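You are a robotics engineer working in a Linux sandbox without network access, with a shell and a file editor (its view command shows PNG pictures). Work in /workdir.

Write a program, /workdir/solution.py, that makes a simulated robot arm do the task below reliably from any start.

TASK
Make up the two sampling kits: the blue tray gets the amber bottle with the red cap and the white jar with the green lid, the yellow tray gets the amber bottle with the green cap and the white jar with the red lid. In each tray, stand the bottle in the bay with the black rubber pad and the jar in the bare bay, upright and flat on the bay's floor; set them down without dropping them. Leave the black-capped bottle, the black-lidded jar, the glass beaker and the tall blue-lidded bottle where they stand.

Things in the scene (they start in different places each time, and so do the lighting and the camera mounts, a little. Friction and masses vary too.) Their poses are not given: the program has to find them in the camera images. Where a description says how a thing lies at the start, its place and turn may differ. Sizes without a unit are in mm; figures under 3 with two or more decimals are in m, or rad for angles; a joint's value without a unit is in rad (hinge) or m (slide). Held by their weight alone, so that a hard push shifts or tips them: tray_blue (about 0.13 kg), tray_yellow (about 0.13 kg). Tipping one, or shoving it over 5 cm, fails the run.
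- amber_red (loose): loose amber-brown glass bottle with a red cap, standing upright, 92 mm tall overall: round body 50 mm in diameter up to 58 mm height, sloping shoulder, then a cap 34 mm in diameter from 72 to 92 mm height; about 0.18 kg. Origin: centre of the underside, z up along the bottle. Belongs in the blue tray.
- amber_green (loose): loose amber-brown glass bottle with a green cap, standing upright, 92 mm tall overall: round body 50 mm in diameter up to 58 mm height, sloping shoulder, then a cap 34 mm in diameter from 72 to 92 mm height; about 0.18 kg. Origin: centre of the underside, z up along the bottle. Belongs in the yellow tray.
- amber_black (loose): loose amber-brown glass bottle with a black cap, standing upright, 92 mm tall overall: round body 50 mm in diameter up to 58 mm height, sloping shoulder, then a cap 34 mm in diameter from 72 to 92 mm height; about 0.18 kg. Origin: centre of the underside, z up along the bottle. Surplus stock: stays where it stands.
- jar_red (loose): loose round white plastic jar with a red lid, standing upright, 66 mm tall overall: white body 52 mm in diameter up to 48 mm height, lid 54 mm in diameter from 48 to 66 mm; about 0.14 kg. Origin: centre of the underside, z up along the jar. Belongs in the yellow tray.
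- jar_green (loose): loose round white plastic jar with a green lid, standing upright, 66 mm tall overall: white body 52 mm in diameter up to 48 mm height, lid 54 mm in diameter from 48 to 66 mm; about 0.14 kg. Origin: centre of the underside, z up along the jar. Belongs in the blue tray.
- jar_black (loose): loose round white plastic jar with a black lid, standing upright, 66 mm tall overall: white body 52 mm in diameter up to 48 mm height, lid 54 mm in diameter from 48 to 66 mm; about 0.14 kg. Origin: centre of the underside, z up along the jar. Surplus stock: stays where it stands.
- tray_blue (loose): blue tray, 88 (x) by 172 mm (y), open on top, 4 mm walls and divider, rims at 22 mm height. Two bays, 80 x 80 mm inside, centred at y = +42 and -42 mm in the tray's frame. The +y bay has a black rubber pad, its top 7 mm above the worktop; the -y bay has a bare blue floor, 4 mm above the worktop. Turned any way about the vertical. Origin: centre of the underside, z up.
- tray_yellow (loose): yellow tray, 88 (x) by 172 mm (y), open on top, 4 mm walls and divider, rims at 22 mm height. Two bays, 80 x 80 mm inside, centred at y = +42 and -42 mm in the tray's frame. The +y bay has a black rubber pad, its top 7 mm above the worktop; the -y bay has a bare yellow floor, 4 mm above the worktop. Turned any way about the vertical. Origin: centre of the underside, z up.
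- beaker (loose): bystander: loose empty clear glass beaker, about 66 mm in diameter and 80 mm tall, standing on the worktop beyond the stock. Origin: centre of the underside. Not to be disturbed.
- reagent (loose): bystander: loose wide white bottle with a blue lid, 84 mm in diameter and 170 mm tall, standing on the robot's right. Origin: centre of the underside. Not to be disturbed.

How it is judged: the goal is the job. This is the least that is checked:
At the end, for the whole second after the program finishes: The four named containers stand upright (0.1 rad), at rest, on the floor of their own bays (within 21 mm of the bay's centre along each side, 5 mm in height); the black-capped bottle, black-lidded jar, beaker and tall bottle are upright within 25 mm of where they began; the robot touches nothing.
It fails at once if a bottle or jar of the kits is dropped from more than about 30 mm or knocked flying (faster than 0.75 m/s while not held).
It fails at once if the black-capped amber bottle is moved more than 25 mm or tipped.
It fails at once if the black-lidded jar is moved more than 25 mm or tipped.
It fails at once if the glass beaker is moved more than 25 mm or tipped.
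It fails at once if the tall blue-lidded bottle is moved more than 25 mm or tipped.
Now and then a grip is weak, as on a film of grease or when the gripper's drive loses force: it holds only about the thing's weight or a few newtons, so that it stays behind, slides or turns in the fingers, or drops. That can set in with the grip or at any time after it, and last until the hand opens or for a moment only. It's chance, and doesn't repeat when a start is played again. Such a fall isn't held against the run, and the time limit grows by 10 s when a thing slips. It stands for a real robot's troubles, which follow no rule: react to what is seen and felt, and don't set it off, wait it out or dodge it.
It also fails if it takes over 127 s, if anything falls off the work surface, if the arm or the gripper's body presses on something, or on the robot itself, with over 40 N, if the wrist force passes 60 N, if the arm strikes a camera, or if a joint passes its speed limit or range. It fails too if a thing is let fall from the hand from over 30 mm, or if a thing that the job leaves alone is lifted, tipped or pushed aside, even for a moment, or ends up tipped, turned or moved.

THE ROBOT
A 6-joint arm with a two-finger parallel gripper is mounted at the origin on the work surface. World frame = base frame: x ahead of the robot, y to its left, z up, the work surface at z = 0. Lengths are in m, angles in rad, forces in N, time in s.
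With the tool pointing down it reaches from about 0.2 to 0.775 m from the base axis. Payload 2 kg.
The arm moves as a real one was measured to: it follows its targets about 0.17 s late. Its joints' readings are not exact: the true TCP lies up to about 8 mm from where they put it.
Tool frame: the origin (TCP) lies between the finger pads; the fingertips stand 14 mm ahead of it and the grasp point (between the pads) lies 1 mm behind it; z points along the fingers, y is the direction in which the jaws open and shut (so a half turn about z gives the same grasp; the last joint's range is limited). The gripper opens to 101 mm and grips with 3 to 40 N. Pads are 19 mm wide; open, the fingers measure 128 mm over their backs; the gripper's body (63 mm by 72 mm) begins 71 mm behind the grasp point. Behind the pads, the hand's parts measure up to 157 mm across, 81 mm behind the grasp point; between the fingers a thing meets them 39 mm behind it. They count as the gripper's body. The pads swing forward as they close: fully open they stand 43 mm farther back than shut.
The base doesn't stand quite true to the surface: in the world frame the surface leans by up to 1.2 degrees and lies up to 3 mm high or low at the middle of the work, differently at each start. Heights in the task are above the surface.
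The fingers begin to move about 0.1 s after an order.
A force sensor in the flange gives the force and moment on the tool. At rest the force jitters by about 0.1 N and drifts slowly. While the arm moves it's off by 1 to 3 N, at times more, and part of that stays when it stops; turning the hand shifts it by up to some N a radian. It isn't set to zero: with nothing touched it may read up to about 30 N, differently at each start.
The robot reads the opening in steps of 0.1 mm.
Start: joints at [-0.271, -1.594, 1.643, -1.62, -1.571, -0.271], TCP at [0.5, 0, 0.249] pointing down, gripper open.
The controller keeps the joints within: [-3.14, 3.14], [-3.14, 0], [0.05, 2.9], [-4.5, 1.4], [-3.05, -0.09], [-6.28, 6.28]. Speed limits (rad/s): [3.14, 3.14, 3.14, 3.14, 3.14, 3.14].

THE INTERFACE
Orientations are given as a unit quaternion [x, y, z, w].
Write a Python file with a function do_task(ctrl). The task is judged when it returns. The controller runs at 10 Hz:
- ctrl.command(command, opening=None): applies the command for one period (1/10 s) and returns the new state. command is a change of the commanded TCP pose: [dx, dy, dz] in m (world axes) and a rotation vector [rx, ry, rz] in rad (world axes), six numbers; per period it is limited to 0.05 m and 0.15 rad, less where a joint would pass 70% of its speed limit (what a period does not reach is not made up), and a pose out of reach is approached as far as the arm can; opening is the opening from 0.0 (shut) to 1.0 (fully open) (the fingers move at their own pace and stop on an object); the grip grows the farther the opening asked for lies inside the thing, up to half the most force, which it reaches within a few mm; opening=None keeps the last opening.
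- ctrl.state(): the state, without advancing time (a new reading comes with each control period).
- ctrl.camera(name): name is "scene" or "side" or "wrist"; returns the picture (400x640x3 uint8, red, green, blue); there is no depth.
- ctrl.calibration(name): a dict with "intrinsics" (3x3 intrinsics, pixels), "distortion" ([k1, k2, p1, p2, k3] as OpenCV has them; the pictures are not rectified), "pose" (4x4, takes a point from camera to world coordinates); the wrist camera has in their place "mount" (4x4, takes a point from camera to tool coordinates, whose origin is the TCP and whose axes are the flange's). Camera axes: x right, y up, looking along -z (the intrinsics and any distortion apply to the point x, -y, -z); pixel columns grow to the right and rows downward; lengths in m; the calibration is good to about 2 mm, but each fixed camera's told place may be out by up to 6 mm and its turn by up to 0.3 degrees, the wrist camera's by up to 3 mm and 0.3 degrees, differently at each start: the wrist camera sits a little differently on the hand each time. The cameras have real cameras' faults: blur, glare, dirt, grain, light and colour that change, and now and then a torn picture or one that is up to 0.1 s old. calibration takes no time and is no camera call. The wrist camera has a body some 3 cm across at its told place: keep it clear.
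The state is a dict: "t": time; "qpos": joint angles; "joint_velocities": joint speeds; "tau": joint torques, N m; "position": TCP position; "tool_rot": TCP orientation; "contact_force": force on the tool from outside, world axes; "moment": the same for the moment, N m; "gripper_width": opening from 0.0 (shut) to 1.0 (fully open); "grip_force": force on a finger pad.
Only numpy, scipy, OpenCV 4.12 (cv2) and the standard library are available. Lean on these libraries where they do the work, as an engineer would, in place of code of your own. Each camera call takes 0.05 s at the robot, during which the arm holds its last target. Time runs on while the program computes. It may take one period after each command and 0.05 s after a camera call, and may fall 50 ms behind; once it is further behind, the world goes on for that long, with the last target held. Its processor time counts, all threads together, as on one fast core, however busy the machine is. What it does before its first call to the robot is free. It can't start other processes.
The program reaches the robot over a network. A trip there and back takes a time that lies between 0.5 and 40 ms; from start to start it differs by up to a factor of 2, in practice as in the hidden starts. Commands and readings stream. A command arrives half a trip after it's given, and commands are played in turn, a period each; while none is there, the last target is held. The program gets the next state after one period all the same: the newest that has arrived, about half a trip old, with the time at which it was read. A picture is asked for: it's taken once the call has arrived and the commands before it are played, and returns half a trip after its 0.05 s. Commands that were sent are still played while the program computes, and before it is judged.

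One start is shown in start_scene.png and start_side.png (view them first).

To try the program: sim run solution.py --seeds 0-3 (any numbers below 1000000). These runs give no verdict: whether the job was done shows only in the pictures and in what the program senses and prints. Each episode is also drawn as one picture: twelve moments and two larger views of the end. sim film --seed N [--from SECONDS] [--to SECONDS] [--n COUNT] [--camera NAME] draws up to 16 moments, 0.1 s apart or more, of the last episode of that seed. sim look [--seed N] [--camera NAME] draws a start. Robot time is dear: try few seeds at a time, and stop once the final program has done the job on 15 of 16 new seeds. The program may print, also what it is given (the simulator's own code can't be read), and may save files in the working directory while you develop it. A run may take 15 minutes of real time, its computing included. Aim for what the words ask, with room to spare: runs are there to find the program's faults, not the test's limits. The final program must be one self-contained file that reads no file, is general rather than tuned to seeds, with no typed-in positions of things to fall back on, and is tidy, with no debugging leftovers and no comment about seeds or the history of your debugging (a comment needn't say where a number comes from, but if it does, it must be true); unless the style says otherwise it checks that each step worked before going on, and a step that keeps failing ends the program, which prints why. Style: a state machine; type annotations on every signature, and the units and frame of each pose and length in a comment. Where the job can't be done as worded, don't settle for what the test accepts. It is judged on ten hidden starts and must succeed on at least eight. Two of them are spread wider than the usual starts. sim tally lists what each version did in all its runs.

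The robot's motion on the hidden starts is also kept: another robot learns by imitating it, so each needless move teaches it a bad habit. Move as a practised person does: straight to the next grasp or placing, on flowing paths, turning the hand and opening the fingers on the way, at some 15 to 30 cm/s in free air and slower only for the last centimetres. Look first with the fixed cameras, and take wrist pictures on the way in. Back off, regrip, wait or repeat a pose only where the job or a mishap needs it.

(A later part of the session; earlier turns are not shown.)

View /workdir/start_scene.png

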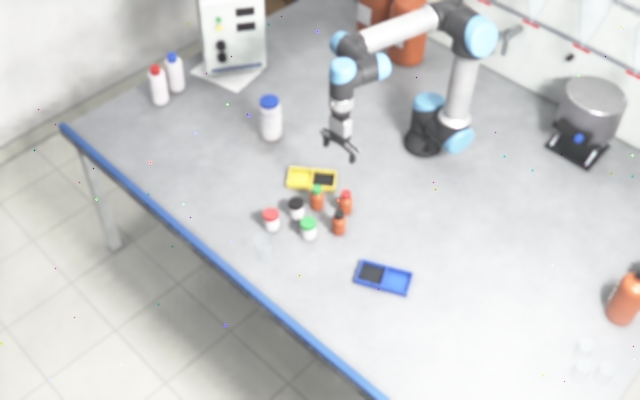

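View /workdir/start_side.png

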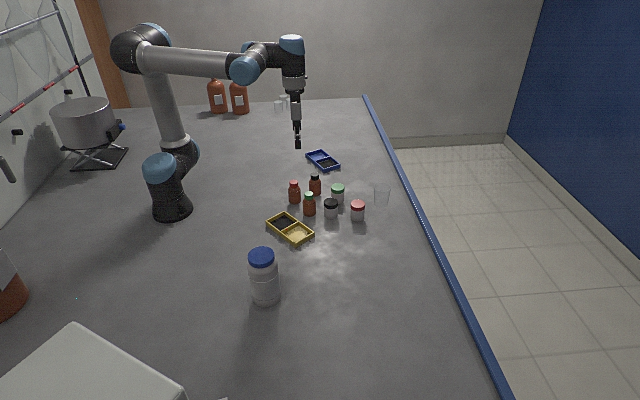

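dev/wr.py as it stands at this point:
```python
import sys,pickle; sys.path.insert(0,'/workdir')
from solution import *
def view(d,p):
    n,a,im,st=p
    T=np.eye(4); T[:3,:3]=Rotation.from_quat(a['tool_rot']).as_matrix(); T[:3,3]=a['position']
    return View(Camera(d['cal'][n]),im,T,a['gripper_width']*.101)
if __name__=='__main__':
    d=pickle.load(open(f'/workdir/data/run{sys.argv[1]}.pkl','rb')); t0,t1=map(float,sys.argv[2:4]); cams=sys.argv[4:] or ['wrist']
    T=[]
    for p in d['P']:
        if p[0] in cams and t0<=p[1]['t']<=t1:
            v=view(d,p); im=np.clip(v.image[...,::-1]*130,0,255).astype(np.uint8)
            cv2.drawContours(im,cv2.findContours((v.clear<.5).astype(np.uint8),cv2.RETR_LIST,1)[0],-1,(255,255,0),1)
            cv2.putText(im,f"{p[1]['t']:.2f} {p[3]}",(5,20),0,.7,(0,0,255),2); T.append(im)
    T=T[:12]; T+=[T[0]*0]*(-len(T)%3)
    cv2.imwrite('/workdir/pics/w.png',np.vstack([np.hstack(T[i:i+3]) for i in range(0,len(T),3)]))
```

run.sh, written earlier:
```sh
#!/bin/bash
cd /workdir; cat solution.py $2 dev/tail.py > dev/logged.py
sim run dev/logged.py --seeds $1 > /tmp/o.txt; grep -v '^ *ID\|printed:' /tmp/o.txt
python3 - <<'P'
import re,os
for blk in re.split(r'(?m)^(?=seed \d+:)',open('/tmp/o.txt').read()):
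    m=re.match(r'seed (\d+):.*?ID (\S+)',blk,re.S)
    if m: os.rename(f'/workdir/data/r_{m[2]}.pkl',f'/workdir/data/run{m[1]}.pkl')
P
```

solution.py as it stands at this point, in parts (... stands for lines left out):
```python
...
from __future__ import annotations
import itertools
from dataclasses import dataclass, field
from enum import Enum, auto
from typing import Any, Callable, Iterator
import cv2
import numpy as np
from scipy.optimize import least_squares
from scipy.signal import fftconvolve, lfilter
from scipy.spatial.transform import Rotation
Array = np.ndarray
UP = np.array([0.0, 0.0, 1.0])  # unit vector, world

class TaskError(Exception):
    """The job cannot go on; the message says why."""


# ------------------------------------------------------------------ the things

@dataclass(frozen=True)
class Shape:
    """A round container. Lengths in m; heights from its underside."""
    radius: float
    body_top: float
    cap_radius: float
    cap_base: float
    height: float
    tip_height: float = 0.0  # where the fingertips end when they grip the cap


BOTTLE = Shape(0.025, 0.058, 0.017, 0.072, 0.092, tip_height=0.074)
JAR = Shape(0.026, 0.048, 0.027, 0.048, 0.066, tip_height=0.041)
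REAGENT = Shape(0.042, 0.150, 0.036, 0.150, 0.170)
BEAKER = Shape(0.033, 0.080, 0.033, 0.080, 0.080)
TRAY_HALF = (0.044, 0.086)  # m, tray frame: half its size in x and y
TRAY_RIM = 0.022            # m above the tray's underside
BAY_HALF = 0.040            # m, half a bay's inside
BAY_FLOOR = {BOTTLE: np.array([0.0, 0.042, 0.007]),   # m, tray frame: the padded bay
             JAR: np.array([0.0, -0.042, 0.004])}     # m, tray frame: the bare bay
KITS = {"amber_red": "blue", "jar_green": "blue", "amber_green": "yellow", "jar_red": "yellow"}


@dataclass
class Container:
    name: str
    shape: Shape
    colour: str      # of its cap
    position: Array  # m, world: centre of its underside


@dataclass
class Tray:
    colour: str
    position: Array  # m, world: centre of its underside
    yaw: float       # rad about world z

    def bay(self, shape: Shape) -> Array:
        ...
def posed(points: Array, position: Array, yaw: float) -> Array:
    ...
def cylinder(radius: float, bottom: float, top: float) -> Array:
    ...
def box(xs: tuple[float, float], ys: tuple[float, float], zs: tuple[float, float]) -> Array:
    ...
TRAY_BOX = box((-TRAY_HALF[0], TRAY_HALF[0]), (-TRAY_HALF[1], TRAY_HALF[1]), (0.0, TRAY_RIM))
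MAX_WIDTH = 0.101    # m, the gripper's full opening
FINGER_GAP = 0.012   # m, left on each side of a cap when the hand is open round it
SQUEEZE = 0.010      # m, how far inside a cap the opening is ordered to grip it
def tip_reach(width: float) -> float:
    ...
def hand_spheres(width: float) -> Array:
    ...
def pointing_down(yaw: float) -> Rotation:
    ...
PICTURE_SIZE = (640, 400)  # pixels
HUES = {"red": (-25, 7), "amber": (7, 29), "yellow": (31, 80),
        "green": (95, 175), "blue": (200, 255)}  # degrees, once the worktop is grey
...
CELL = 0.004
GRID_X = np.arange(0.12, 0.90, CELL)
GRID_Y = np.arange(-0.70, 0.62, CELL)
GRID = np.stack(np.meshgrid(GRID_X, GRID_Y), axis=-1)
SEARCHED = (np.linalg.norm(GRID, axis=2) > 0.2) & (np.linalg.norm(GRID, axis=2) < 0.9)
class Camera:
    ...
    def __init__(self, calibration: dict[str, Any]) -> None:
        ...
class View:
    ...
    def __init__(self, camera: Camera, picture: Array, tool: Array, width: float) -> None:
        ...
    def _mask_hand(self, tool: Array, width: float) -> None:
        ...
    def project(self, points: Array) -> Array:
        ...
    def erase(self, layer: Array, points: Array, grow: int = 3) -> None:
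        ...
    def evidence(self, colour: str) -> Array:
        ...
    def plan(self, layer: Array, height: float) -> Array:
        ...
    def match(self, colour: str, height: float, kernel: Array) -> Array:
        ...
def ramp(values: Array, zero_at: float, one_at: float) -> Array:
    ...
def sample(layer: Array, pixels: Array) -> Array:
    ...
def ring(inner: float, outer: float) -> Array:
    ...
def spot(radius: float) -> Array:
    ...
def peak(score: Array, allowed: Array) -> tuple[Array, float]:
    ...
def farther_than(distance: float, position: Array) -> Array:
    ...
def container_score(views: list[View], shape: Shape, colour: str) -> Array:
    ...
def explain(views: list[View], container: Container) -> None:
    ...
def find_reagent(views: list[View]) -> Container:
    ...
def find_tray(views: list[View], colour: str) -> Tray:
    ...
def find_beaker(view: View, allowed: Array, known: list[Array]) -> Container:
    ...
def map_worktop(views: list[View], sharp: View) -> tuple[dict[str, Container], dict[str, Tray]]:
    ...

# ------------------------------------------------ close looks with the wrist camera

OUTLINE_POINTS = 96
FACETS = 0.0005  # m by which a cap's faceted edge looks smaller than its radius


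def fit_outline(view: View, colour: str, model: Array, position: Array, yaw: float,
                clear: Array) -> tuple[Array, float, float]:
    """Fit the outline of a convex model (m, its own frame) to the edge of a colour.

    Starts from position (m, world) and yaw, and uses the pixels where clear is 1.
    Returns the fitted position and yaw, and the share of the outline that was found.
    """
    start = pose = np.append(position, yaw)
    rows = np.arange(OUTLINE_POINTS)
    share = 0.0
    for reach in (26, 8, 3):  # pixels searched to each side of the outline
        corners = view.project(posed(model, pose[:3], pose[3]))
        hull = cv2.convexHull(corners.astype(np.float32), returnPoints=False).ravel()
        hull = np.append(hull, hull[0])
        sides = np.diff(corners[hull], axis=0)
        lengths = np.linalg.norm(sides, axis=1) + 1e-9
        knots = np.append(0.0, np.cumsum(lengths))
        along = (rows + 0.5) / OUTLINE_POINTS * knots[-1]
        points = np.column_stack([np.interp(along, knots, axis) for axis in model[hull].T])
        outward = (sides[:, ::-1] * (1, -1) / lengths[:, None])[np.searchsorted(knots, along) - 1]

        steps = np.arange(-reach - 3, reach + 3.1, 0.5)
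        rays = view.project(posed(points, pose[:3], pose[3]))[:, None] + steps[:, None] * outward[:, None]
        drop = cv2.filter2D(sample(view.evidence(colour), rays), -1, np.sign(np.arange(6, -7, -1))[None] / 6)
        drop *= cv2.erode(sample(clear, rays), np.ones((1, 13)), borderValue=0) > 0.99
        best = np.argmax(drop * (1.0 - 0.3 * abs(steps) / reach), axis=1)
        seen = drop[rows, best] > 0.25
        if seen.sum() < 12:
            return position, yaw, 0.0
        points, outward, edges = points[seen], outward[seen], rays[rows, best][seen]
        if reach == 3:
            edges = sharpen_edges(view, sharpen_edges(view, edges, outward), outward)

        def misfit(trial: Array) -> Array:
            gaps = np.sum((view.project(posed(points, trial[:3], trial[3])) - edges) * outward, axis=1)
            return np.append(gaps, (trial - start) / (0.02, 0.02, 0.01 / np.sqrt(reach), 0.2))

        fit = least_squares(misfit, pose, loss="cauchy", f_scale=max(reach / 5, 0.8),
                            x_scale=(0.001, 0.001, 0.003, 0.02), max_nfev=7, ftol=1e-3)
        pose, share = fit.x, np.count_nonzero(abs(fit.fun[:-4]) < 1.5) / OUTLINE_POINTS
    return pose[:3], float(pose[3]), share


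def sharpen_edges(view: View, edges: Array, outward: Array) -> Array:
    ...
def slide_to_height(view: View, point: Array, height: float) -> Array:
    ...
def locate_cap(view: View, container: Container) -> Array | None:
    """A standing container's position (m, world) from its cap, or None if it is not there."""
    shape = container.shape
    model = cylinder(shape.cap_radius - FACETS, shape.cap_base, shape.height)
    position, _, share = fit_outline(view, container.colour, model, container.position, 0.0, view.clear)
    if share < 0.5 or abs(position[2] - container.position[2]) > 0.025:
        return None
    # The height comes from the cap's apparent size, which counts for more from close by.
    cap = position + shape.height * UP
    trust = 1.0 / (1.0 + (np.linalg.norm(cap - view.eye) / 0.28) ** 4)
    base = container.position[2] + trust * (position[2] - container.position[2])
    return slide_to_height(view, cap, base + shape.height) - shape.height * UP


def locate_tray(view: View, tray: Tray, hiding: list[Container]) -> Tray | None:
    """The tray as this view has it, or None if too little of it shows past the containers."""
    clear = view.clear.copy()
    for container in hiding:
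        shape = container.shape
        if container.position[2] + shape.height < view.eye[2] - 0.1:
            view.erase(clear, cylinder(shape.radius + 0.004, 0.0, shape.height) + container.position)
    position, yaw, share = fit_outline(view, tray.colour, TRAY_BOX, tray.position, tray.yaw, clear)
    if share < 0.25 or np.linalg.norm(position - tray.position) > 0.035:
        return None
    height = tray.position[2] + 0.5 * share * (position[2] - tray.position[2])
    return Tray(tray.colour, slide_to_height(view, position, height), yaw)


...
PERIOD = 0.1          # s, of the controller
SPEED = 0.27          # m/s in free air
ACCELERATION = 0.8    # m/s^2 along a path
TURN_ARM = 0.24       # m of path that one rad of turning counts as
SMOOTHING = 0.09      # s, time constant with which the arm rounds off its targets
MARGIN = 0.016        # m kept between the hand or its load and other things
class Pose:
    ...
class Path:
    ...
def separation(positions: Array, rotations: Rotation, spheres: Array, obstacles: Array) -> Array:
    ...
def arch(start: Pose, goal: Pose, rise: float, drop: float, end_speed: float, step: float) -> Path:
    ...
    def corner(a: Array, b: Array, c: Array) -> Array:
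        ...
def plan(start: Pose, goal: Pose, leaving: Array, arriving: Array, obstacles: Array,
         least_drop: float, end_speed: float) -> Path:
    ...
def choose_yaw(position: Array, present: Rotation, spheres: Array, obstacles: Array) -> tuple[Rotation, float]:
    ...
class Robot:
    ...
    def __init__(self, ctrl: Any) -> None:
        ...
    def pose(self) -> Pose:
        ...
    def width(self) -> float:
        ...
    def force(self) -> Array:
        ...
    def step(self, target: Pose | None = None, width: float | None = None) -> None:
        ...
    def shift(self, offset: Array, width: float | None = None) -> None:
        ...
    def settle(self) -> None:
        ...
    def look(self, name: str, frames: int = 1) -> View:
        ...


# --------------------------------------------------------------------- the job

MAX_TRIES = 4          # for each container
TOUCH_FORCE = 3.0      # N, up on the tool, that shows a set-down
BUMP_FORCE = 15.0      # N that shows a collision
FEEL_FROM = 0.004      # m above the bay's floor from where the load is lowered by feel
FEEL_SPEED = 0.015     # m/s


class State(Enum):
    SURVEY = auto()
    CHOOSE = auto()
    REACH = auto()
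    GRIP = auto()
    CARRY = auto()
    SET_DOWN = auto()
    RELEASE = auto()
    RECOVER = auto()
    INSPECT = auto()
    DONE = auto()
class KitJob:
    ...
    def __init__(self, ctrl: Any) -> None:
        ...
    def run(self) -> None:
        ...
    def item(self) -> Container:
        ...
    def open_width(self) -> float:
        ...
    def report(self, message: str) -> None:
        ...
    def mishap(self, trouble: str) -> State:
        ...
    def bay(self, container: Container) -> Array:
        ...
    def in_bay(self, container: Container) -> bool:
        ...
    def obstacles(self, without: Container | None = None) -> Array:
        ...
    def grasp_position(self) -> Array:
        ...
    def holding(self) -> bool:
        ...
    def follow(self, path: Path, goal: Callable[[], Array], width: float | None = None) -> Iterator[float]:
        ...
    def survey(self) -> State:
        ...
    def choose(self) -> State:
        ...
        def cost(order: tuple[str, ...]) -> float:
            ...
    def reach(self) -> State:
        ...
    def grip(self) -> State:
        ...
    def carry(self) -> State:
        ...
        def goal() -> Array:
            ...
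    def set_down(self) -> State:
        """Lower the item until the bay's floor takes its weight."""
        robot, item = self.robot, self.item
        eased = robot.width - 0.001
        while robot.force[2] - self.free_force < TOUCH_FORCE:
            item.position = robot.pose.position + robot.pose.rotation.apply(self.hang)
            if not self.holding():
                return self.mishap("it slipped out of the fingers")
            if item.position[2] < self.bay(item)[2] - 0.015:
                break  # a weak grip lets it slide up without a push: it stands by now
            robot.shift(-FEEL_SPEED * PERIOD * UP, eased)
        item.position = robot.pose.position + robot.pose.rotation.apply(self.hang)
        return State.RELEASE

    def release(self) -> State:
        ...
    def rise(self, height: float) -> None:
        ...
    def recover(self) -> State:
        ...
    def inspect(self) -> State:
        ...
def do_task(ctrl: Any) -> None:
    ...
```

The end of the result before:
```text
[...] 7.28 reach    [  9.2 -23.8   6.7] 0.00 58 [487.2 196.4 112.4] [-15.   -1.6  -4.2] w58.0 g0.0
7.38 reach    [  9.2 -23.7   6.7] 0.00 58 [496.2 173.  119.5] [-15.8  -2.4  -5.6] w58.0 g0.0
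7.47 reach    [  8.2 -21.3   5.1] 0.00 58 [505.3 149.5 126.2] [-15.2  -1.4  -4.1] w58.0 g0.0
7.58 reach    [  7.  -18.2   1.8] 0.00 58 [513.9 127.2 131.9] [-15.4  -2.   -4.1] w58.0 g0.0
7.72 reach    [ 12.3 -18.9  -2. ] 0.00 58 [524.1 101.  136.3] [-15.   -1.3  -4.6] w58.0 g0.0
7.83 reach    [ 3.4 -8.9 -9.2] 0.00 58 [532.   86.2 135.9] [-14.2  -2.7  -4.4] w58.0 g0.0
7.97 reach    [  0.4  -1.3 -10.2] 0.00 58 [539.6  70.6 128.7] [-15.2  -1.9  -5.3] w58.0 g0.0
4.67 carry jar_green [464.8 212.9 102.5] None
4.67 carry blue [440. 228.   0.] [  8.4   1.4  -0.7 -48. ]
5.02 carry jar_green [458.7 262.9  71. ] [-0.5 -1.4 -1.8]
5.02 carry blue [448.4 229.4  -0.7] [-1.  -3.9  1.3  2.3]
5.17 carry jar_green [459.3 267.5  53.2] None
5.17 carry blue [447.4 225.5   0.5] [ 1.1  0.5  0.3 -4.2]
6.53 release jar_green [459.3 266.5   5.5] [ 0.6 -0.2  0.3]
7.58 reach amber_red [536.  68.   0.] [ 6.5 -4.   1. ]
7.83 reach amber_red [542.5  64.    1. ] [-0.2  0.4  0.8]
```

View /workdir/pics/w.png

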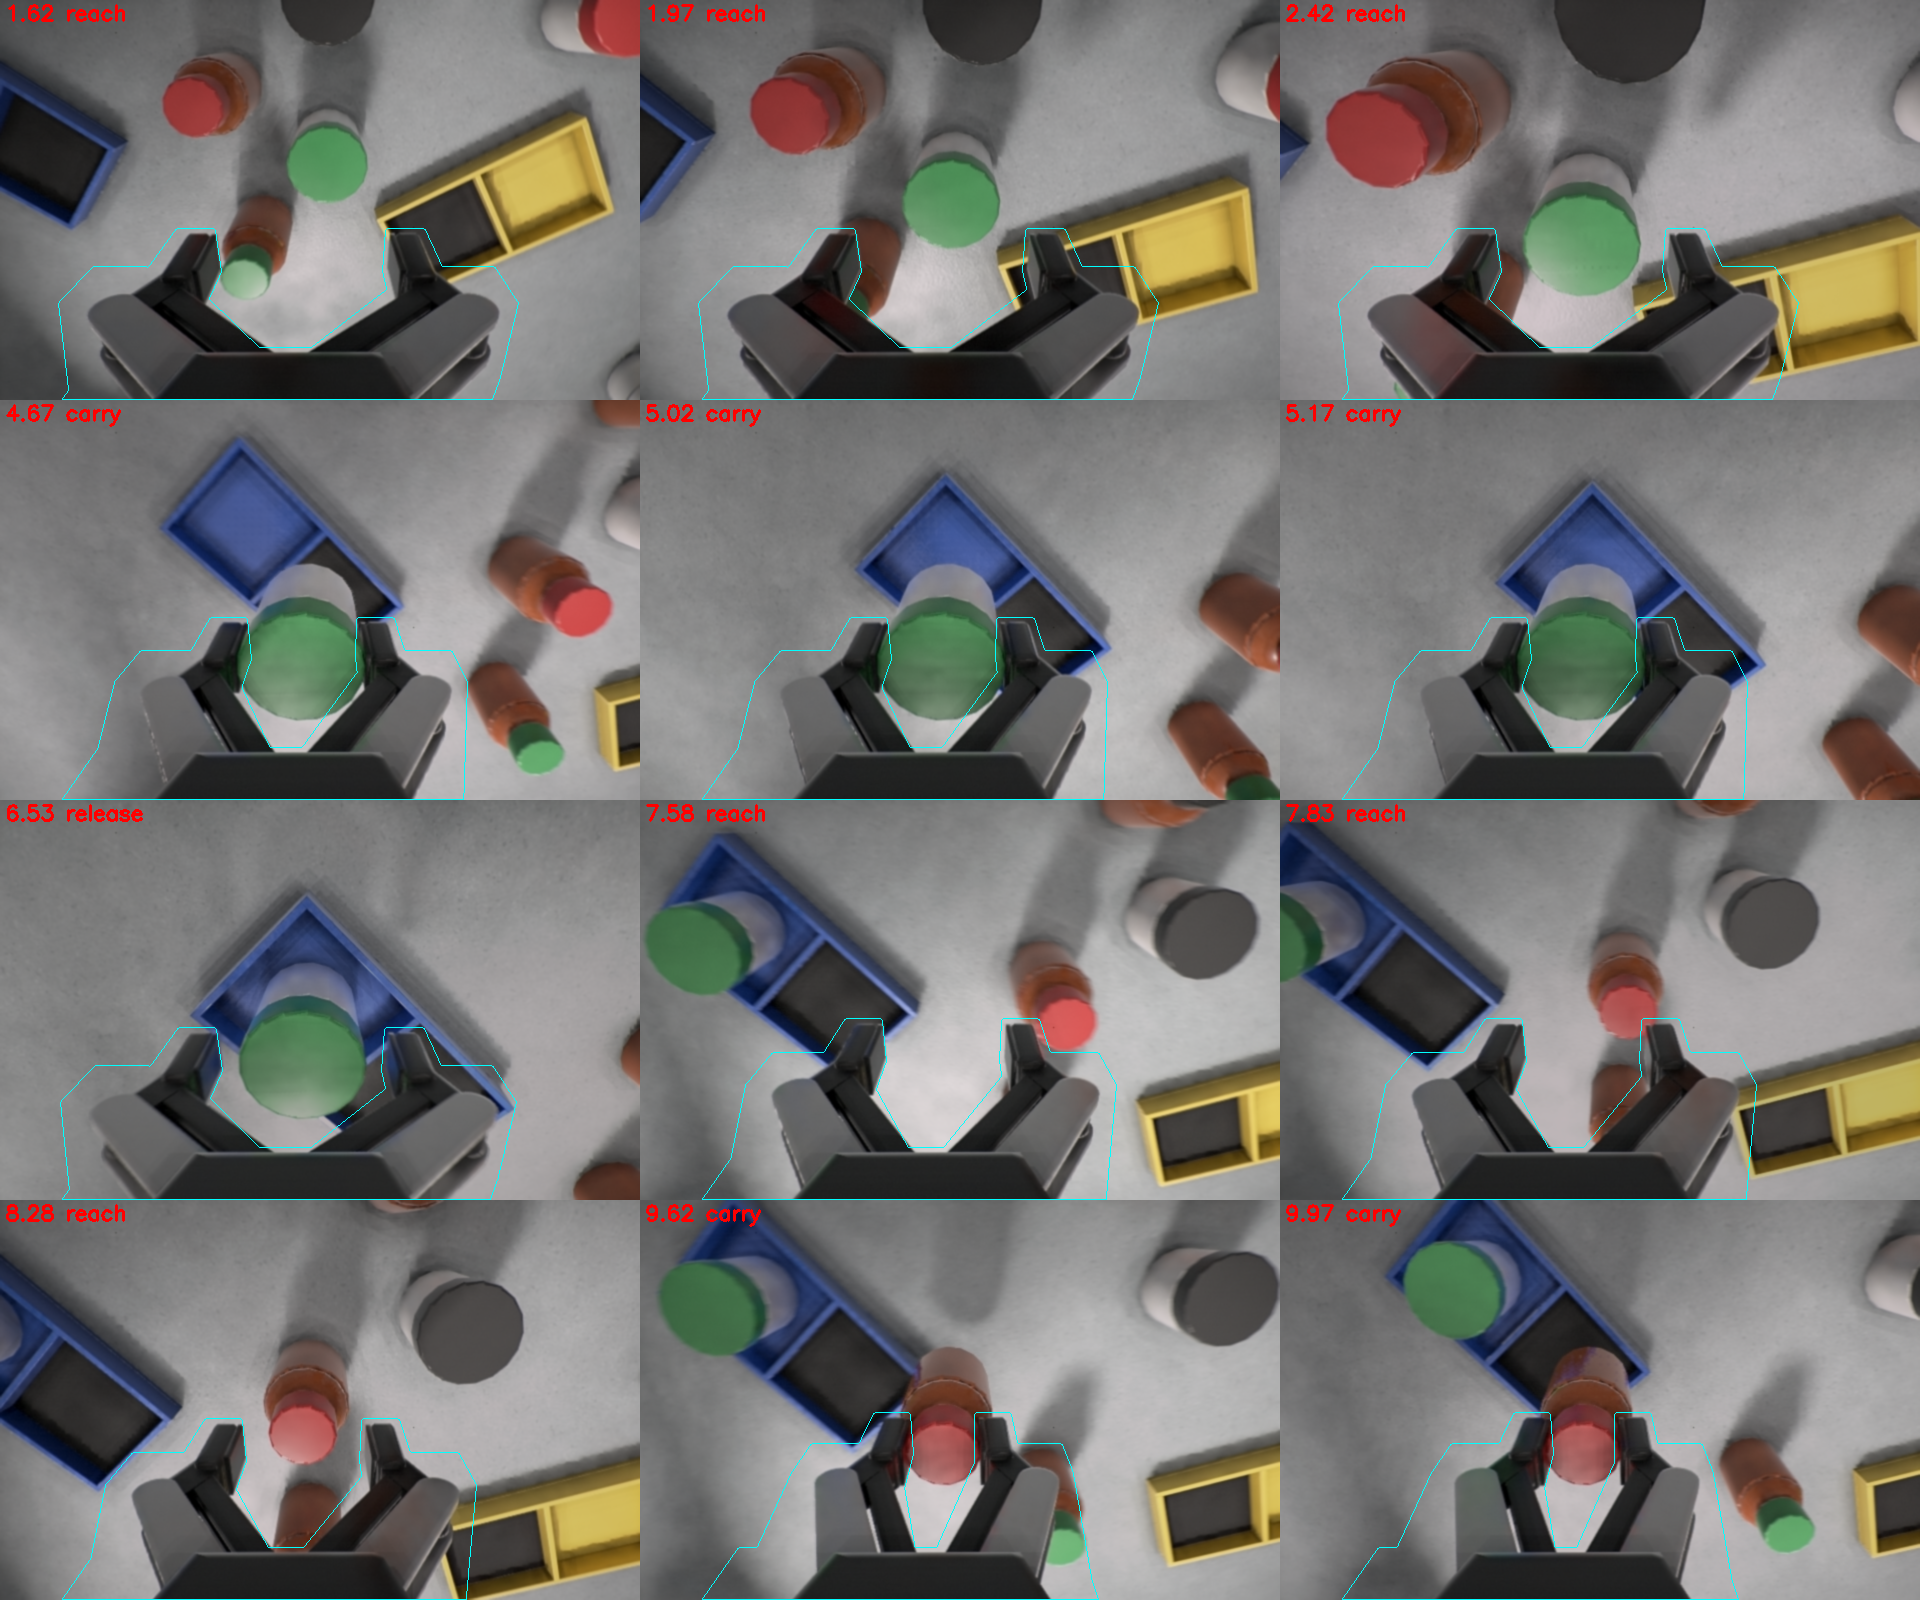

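```bash
cd /workdir; cat > dev/ease.py <<'E'

def _c(self):
    r=self.robot; w=r.width
    for d in (.002,.001,.0007,.0005,.0003,.0001,0,-.0002,.0003,.0006,.001,.002,.003):
        for _ in range(4): r.step(width=w-d)
        print(d,round(r.width*1000,1),round(r.state['grip_force'],1))
    return State.DONE
KitJob.carry=_c
E
dev/run.sh 8 dev/ease.py; cat > /tmp/v.py <<'E'
import sys; sys.path.insert(0,'/workdir/dev')
from wr import *
T=[]
for s,t0,n in ((4,21.5,'jar_red'),(6,11.1,'jar_red'),(6,18.8,'jar_green'),(5,11.9,'jar_red')):
    d=pickle.load(open(f'/workdir/data/run{s}.pkl','rb'))
    p=[p for p in d['P'] if p[1]['t']>t0 and p[3]=='release'][0]; f=[f for f in d['F'] if f[0]>t0 and f[1]=='release'][0]
    v=view(d,p); c=n.split('_')[1]; M=cylinder(.0265,.048,.066)
    q,_,sh=fit_outline(v,c,M,f[3],0,v.clear); print(q-f[3],sh)
    im=np.clip(v.image[...,::-1]*130,0,255).astype(np.uint8)
    for u in v.project(M+q): cv2.circle(im,u.round().astype(int),1,(255,255,255),-1)
    T.append(np.vstack([cv2.resize(x[130:350,190:420],None,fx=2,fy=2) for x in (im,cv2.cvtColor((v.evidence(c)*255).astype(np.uint8),8))]))
cv2.imwrite('/workdir/pics/w.png',np.hstack(T))
E
python3 /tmp/v.py
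```

View /workdir/pics/w.png

```text
seed 8: ran (9.14 s, 0.18 s of it while the program computed)
  peaks (forces smoothed over 0.04 s; joint_speed as a share of its limit): {'wrist_N': 7.44, 'joint_speed': 0.16}
    0.002 53.5 19.3
    0.001 53.5 19.3
    0.0007 53.5 19.3
    0.0005 53.5 18.3
    0.0003 53.6 14.7
    0.0001 53.8 11.2
    0 53.8 9.5
    -0.0002 53.9 6.2
    0.0003 53.8 10.4
    0.0006 53.6 14.1
    0.001 53.5 18.2
    0.002 53.5 18.2
    0.003 53.5 18.2
seed 8 drawn, picture: /workdir/pics/film_39_8.png
1 run
[-1.02097758e-02 -1.11944407e-05 -1.07485471e-02] 0.34375
[-0.01232634  0.00044114 -0.0144321 ] 0.4479166666666667
[-0.00036753 -0.00193766  0.00020647] 0.4583333333333333
[-0.00672091 -0.00432906 -0.00910146] 0.5104166666666666
```

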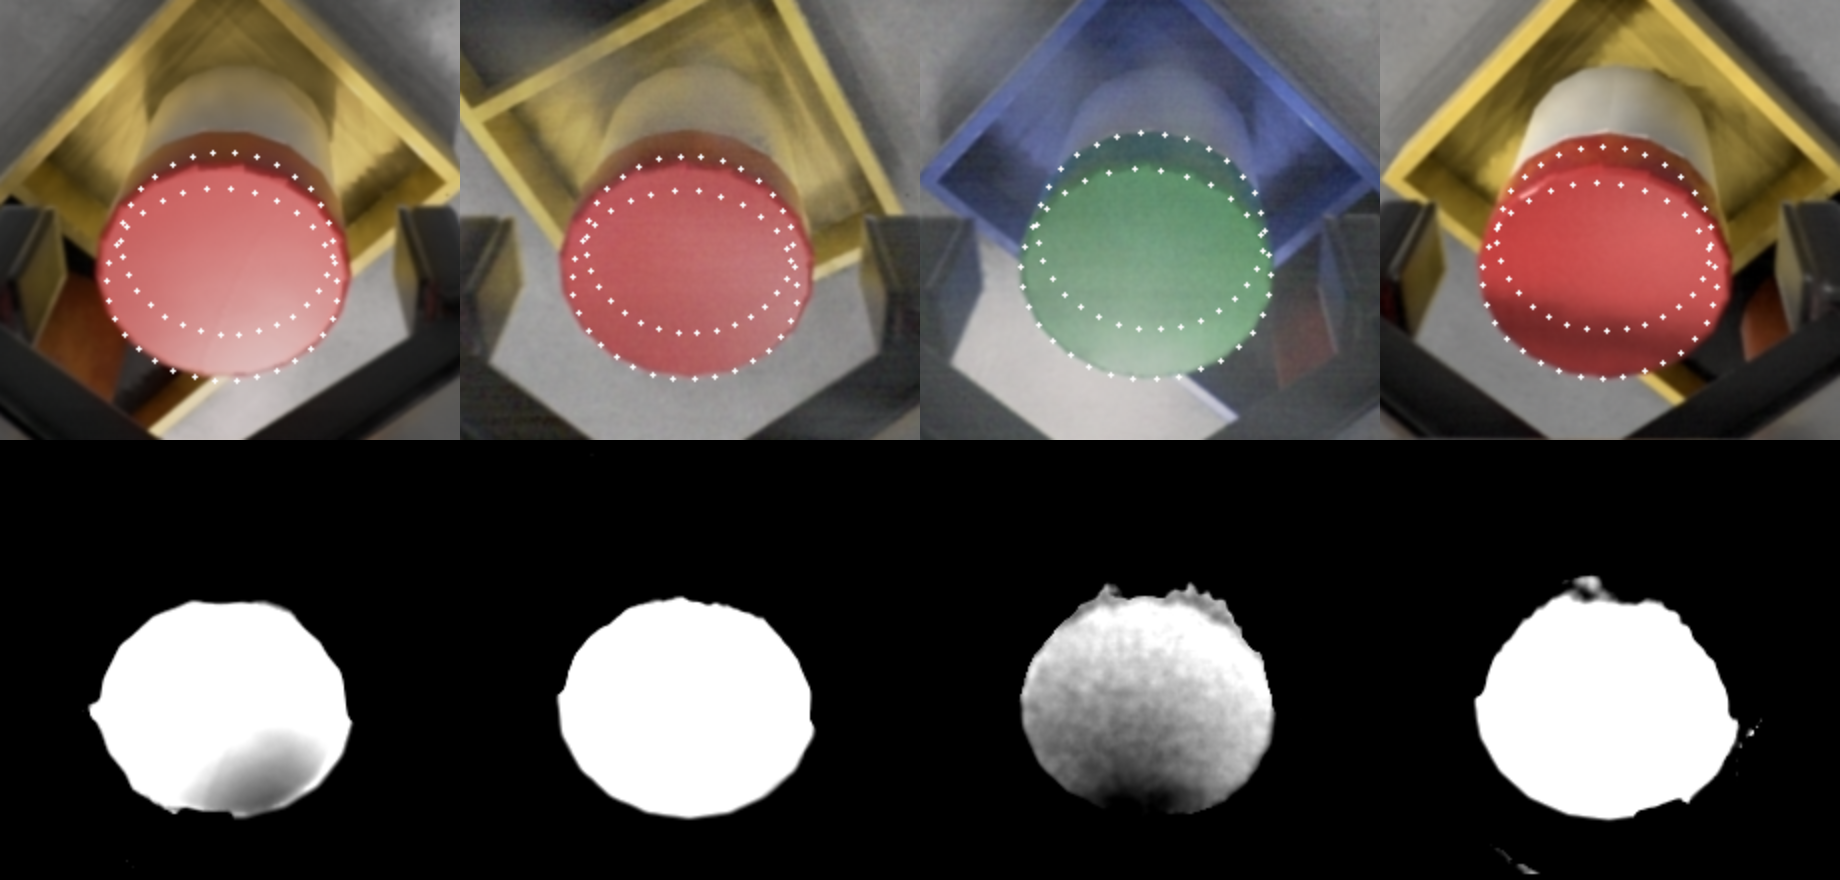

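```bash
cd /workdir; python3 - <<'E'
s=open('solution.py').read()
s=s.replace('''    model = cylinder(shape.cap_radius - FACETS, shape.cap_base, shape.height)
    position, _, share = fit_outline(view, container.colour, model, container.position, 0.0, view.clear)
    if share < 0.5 or abs(position[2] - container.position[2]) > 0.025:
        return None
''','''    position, share = container.position, 0.0
    for bottom in (shape.cap_base, shape.height):  # its side may mirror another colour: then its top alone
        model = cylinder(shape.cap_radius - FACETS, bottom, shape.height)
        fit = fit_outline(view, container.colour, model, container.position, 0.0, view.clear)
        if fit.agreement > share and fit.coverage > 0.3:
            position, share = fit.position, fit.agreement
        if share > 0.75:
            break
    if share < 0.5 or abs(position[2] - container.position[2]) > 0.03:
        return None
''')
s=s.replace('''def fit_outline(view: View, colour: str, model: Array, position: Array, yaw: float,
                clear: Array) -> tuple[Array, float, float]:''','''@dataclass
class Fit:
    position: Array   # m, world
    yaw: float        # rad about world z
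    coverage: float   # the share of the whole outline that lies on an edge
    agreement: float  # the same share of the outline's unhidden part


def fit_outline(view: View, colour: str, model: Array, position: Array, yaw: float, clear: Array) -> Fit:''')
s=s.replace("    Returns the fitted position and yaw, and the share of the outline that was found.\n","")
s=s.replace("    share = 0.0\n    for reach","    for reach")
s=s.replace("        drop *= cv2.erode(sample(clear, rays), np.ones((1, 13)), borderValue=0) > 0.99\n","        unhidden = cv2.erode(sample(clear, rays), np.ones((1, 13)), borderValue=0) > 0.99\n        drop *= unhidden\n")
s=s.replace("drop[rows, best] > 0.25","drop[rows, best] > 0.15")
s=s.replace("return position, yaw, 0.0","return Fit(position, yaw, 0.0, 0.0)")
s=s.replace('''        pose, share = fit.x, np.count_nonzero(abs(fit.fun[:-4]) < 1.5) / OUTLINE_POINTS
    return pose[:3], float(pose[3]), share
''','''        pose = fit.x
    on_edge = np.count_nonzero(abs(fit.fun[:-4]) < 1.5)
    return Fit(pose[:3], float(pose[3]), on_edge / OUTLINE_POINTS, on_edge / np.count_nonzero(unhidden.any(axis=1)))
''')
s=s.replace('''    position, yaw, share = fit_outline(view, tray.colour, TRAY_BOX, tray.position, tray.yaw, clear)
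    if share < 0.25 or np.linalg.norm(position - tray.position) > 0.035:
        return None
    height = tray.position[2] + 0.5 * share * (position[2] - tray.position[2])
    return Tray(tray.colour, slide_to_height(view, position, height), yaw)
''','''    fit = fit_outline(view, tray.colour, TRAY_BOX, tray.position, tray.yaw, clear)
    if fit.coverage < 0.25 or fit.agreement < 0.5 or np.linalg.norm(fit.position - tray.position) > 0.035:
        return None
    height = tray.position[2] + 0.5 * fit.coverage * (fit.position[2] - tray.position[2])
    return Tray(tray.colour, slide_to_height(view, fit.position, height), fit.yaw)
''')
s=s.replace("eased = robot.width - 0.001","eased = robot.width + 0.0002").replace("FEEL_FROM = 0.004 ","FEEL_FROM = 0.005 ")
open('solution.py','w').write(s)
E
dev/run.sh 9-18 | grep -v 'stands in\|drawn'
```

```text
seed 9: ran (25.1 s, 0.47 s of it while the program computed)
  peaks (forces smoothed over 0.04 s; joint_speed as a share of its limit): {'wrist_N': 15.08, 'joint_speed': 0.24}
      5.8 s  touch dz -0.9 bay z 8.2
      6.1 s  after [ 0.5 -0.2  0.2]
     11.7 s  touch dz -1.3 bay z 13.1
     12.0 s  after [-0.1  1.1 -1.3]
     17.4 s  touch dz -2.7 bay z 4.9
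     17.7 s  after [ 2.2 -0.1 -0.3]
     22.6 s  touch dz -4.7 bay z 9.0
     22.9 s  after [ 0.2  0.1 -3.8]
     23.8 s  both kits are made up
seed 10: ran (24.64 s, 0.35 s of it while the program computed)
  peaks (forces smoothed over 0.04 s; joint_speed as a share of its limit): {'wrist_N': 12.47, 'joint_speed': 0.21}
      5.6 s  touch dz -2.4 bay z 11.9
      5.9 s  after [ 0.3 -0.5 -2.1]
     11.5 s  touch dz -1.5 bay z 10.6
     11.8 s  after [ 2.4 -0.5  1. ]
     16.6 s  touch dz -2.5 bay z 10.6
     16.9 s  after [ 0.6  0.1 -0.5]
     22.0 s  touch dz -1.3 bay z 6.5
     22.3 s  after [ 0.5  0.1 -0.5]
     23.3 s  both kits are made up
seed 11: ran (29.12 s, 0.56 s of it while the program computed)
  peaks (forces smoothed over 0.04 s; joint_speed as a share of its limit): {'wrist_N': 15.38, 'joint_speed': 0.21}
      6.8 s  touch dz -4.0 bay z 6.3
      7.1 s  after [ 1.8  0.2 -1.7]
     13.4 s  touch dz -2.9 bay z 6.6
     13.7 s  after [-0.7  0.5 -2.6]
     19.4 s  touch dz -1.7 bay z 9.2
     19.7 s  after [-0.2  1.9 -1.7]
     26.5 s  touch dz -5.7 bay z 4.7
     26.8 s  after [ 2.8 -0.2 -2.2]
     27.8 s  both kits are made up
seed 12: ran (30.36 s, 0.48 s of it while the program computed)
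  peaks (forces smoothed over 0.04 s; joint_speed as a share of its limit): {'wrist_N': 16.88, 'joint_speed': 0.2}
      5.6 s  touch dz -5.4 bay z 9.8
      5.9 s  after [ 0.   0.1 -4.4]
     11.8 s  touch dz 1.5 bay z 9.6
     12.1 s  after [1.6 0.1 3.4]
     15.3 s  amber_green: it slipped out of the fingers
     16.5 s  found [0.576 0.044 0.   ] 2.26
     21.3 s  touch dz -3.9 bay z 15.2
     21.6 s  after [-0.2  1.1 -3.6]
     27.8 s  touch dz -5.6 bay z 7.0
     28.1 s  after [ 0.  -0.6 -4.8]
     29.0 s  both kits are made up
seed 13: ran (29.81 s, 0.46 s of it while the program computed)
  peaks (forces smoothed over 0.04 s; joint_speed as a share of its limit): {'wrist_N': 17.91, 'joint_speed': 0.25}
      3.3 s  jar_red: it slipped out of the fingers
      4.8 s  found [0.536 0.044 0.   ] 2.55
     10.2 s  touch dz -2.3 bay z 7.2
     10.5 s  after [2.2 0.7 0.4]
     15.6 s  touch dz -4.9 bay z 12.1
     15.9 s  after [-0.2  0.4 -3.9]
     21.4 s  touch dz 0.2 bay z 12.6
     21.8 s  after [ 0.1 -0.8  0.9]
     27.3 s  touch dz -2.7 bay z 10.7
     27.6 s  after [ 0.7 -0.2 -1.4]
     28.5 s  both kits are made up
seed 14: ran (26.35 s, 0.22 s of it while the program computed)
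  peaks (forces smoothed over 0.04 s; joint_speed as a share of its limit): {'wrist_N': 18.14, 'joint_speed': 0.2}
      6.0 s  touch dz -1.7 bay z 6.6
      6.3 s  after [-0.6 -0.3 -2. ]
     12.3 s  touch dz -1.2 bay z 10.1
     12.6 s  after [2.7 1.3 2.6]
     17.6 s  touch dz -3.1 bay z 10.3
     17.9 s  after [ 0.4 -0.1 -2.6]
     23.8 s  touch dz -5.8 bay z 12.5
     24.1 s  after [-1.   0.4 -6.4]
     25.1 s  both kits are made up
seed 15: ran (27.31 s, 0.49 s of it while the program computed)
  peaks (forces smoothed over 0.04 s; joint_speed as a share of its limit): {'wrist_N': 13.99, 'joint_speed': 0.18}
      6.6 s  touch dz -5.4 bay z 5.6
      6.9 s  after [ 0.3  0.3 -4.4]
     12.8 s  touch dz -1.6 bay z 12.3
     13.1 s  after [-0.2 -1.5 -1.6]
     18.9 s  touch dz -5.6 bay z 13.5
     19.2 s  after [ 2.  -0.1 -3.4]
     24.8 s  touch dz -4.2 bay z 8.6
     25.1 s  after [ 1.6  1.3 -2. ]
     26.0 s  both kits are made up
seed 16: ran (29.77 s, 0.28 s of it while the program computed)
  peaks (forces smoothed over 0.04 s; joint_speed as a share of its limit): {'wrist_N': 17.34, 'joint_speed': 0.22}
      5.6 s  touch dz -0.9 bay z 12.1
      5.9 s  after [ 0.4 -0.2  0. ]
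     12.5 s  touch dz 0.3 bay z 7.2
     12.8 s  after [ 1.3 -0.1  2.3]
     15.5 s  amber_green: it slipped out of the fingers
     17.0 s  found [ 0.436 -0.032  0.   ] 2.25
     21.5 s  touch dz -3.6 bay z 12.6
     21.8 s  after [3.6 0.3 1.7]
     27.2 s  touch dz -2.3 bay z 17.9
     27.5 s  after [ 1.   1.4 -0.7]
     28.5 s  both kits are made up
seed 17: ran (26.28 s, 0.27 s of it while the program computed)
  peaks (forces smoothed over 0.04 s; joint_speed as a share of its limit): {'wrist_N': 16.36, 'joint_speed': 0.21}
      5.5 s  touch dz 1.7 bay z 11.8
      5.8 s  after [ 0.2 -0.1  2. ]
     12.3 s  touch dz -3.9 bay z 11.0
     12.6 s  after [-0.  -0.2 -3.7]
     18.0 s  touch dz -4.4 bay z 9.8
     18.3 s  after [ 1.3  1.5 -2.2]
     23.7 s  touch dz -0.7 bay z 18.0
     24.0 s  after [-0.5 -0.3 -0.2]
     25.0 s  both kits are made up
seed 18: ran (23.27 s, 0.31 s of it while the program computed)
  peaks (forces smoothed over 0.04 s; joint_speed as a share of its limit): {'wrist_N': 16.11, 'joint_speed': 0.26}
      5.0 s  touch dz 0.5 bay z 12.0
      5.3 s  after [0.3 0.1 0.7]
     10.2 s  touch dz 1.4 bay z 7.9
     10.5 s  after [ 0.8 -0.4  2.3]
     15.7 s  touch dz 1.9 bay z 10.8
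     16.0 s  after [ 0.1 -0.   2.1]
     20.7 s  touch dz -1.1 bay z 8.7
     21.0 s  after [-0.1 -0.  -1. ]
     22.0 s  both kits are made up
10 run
```

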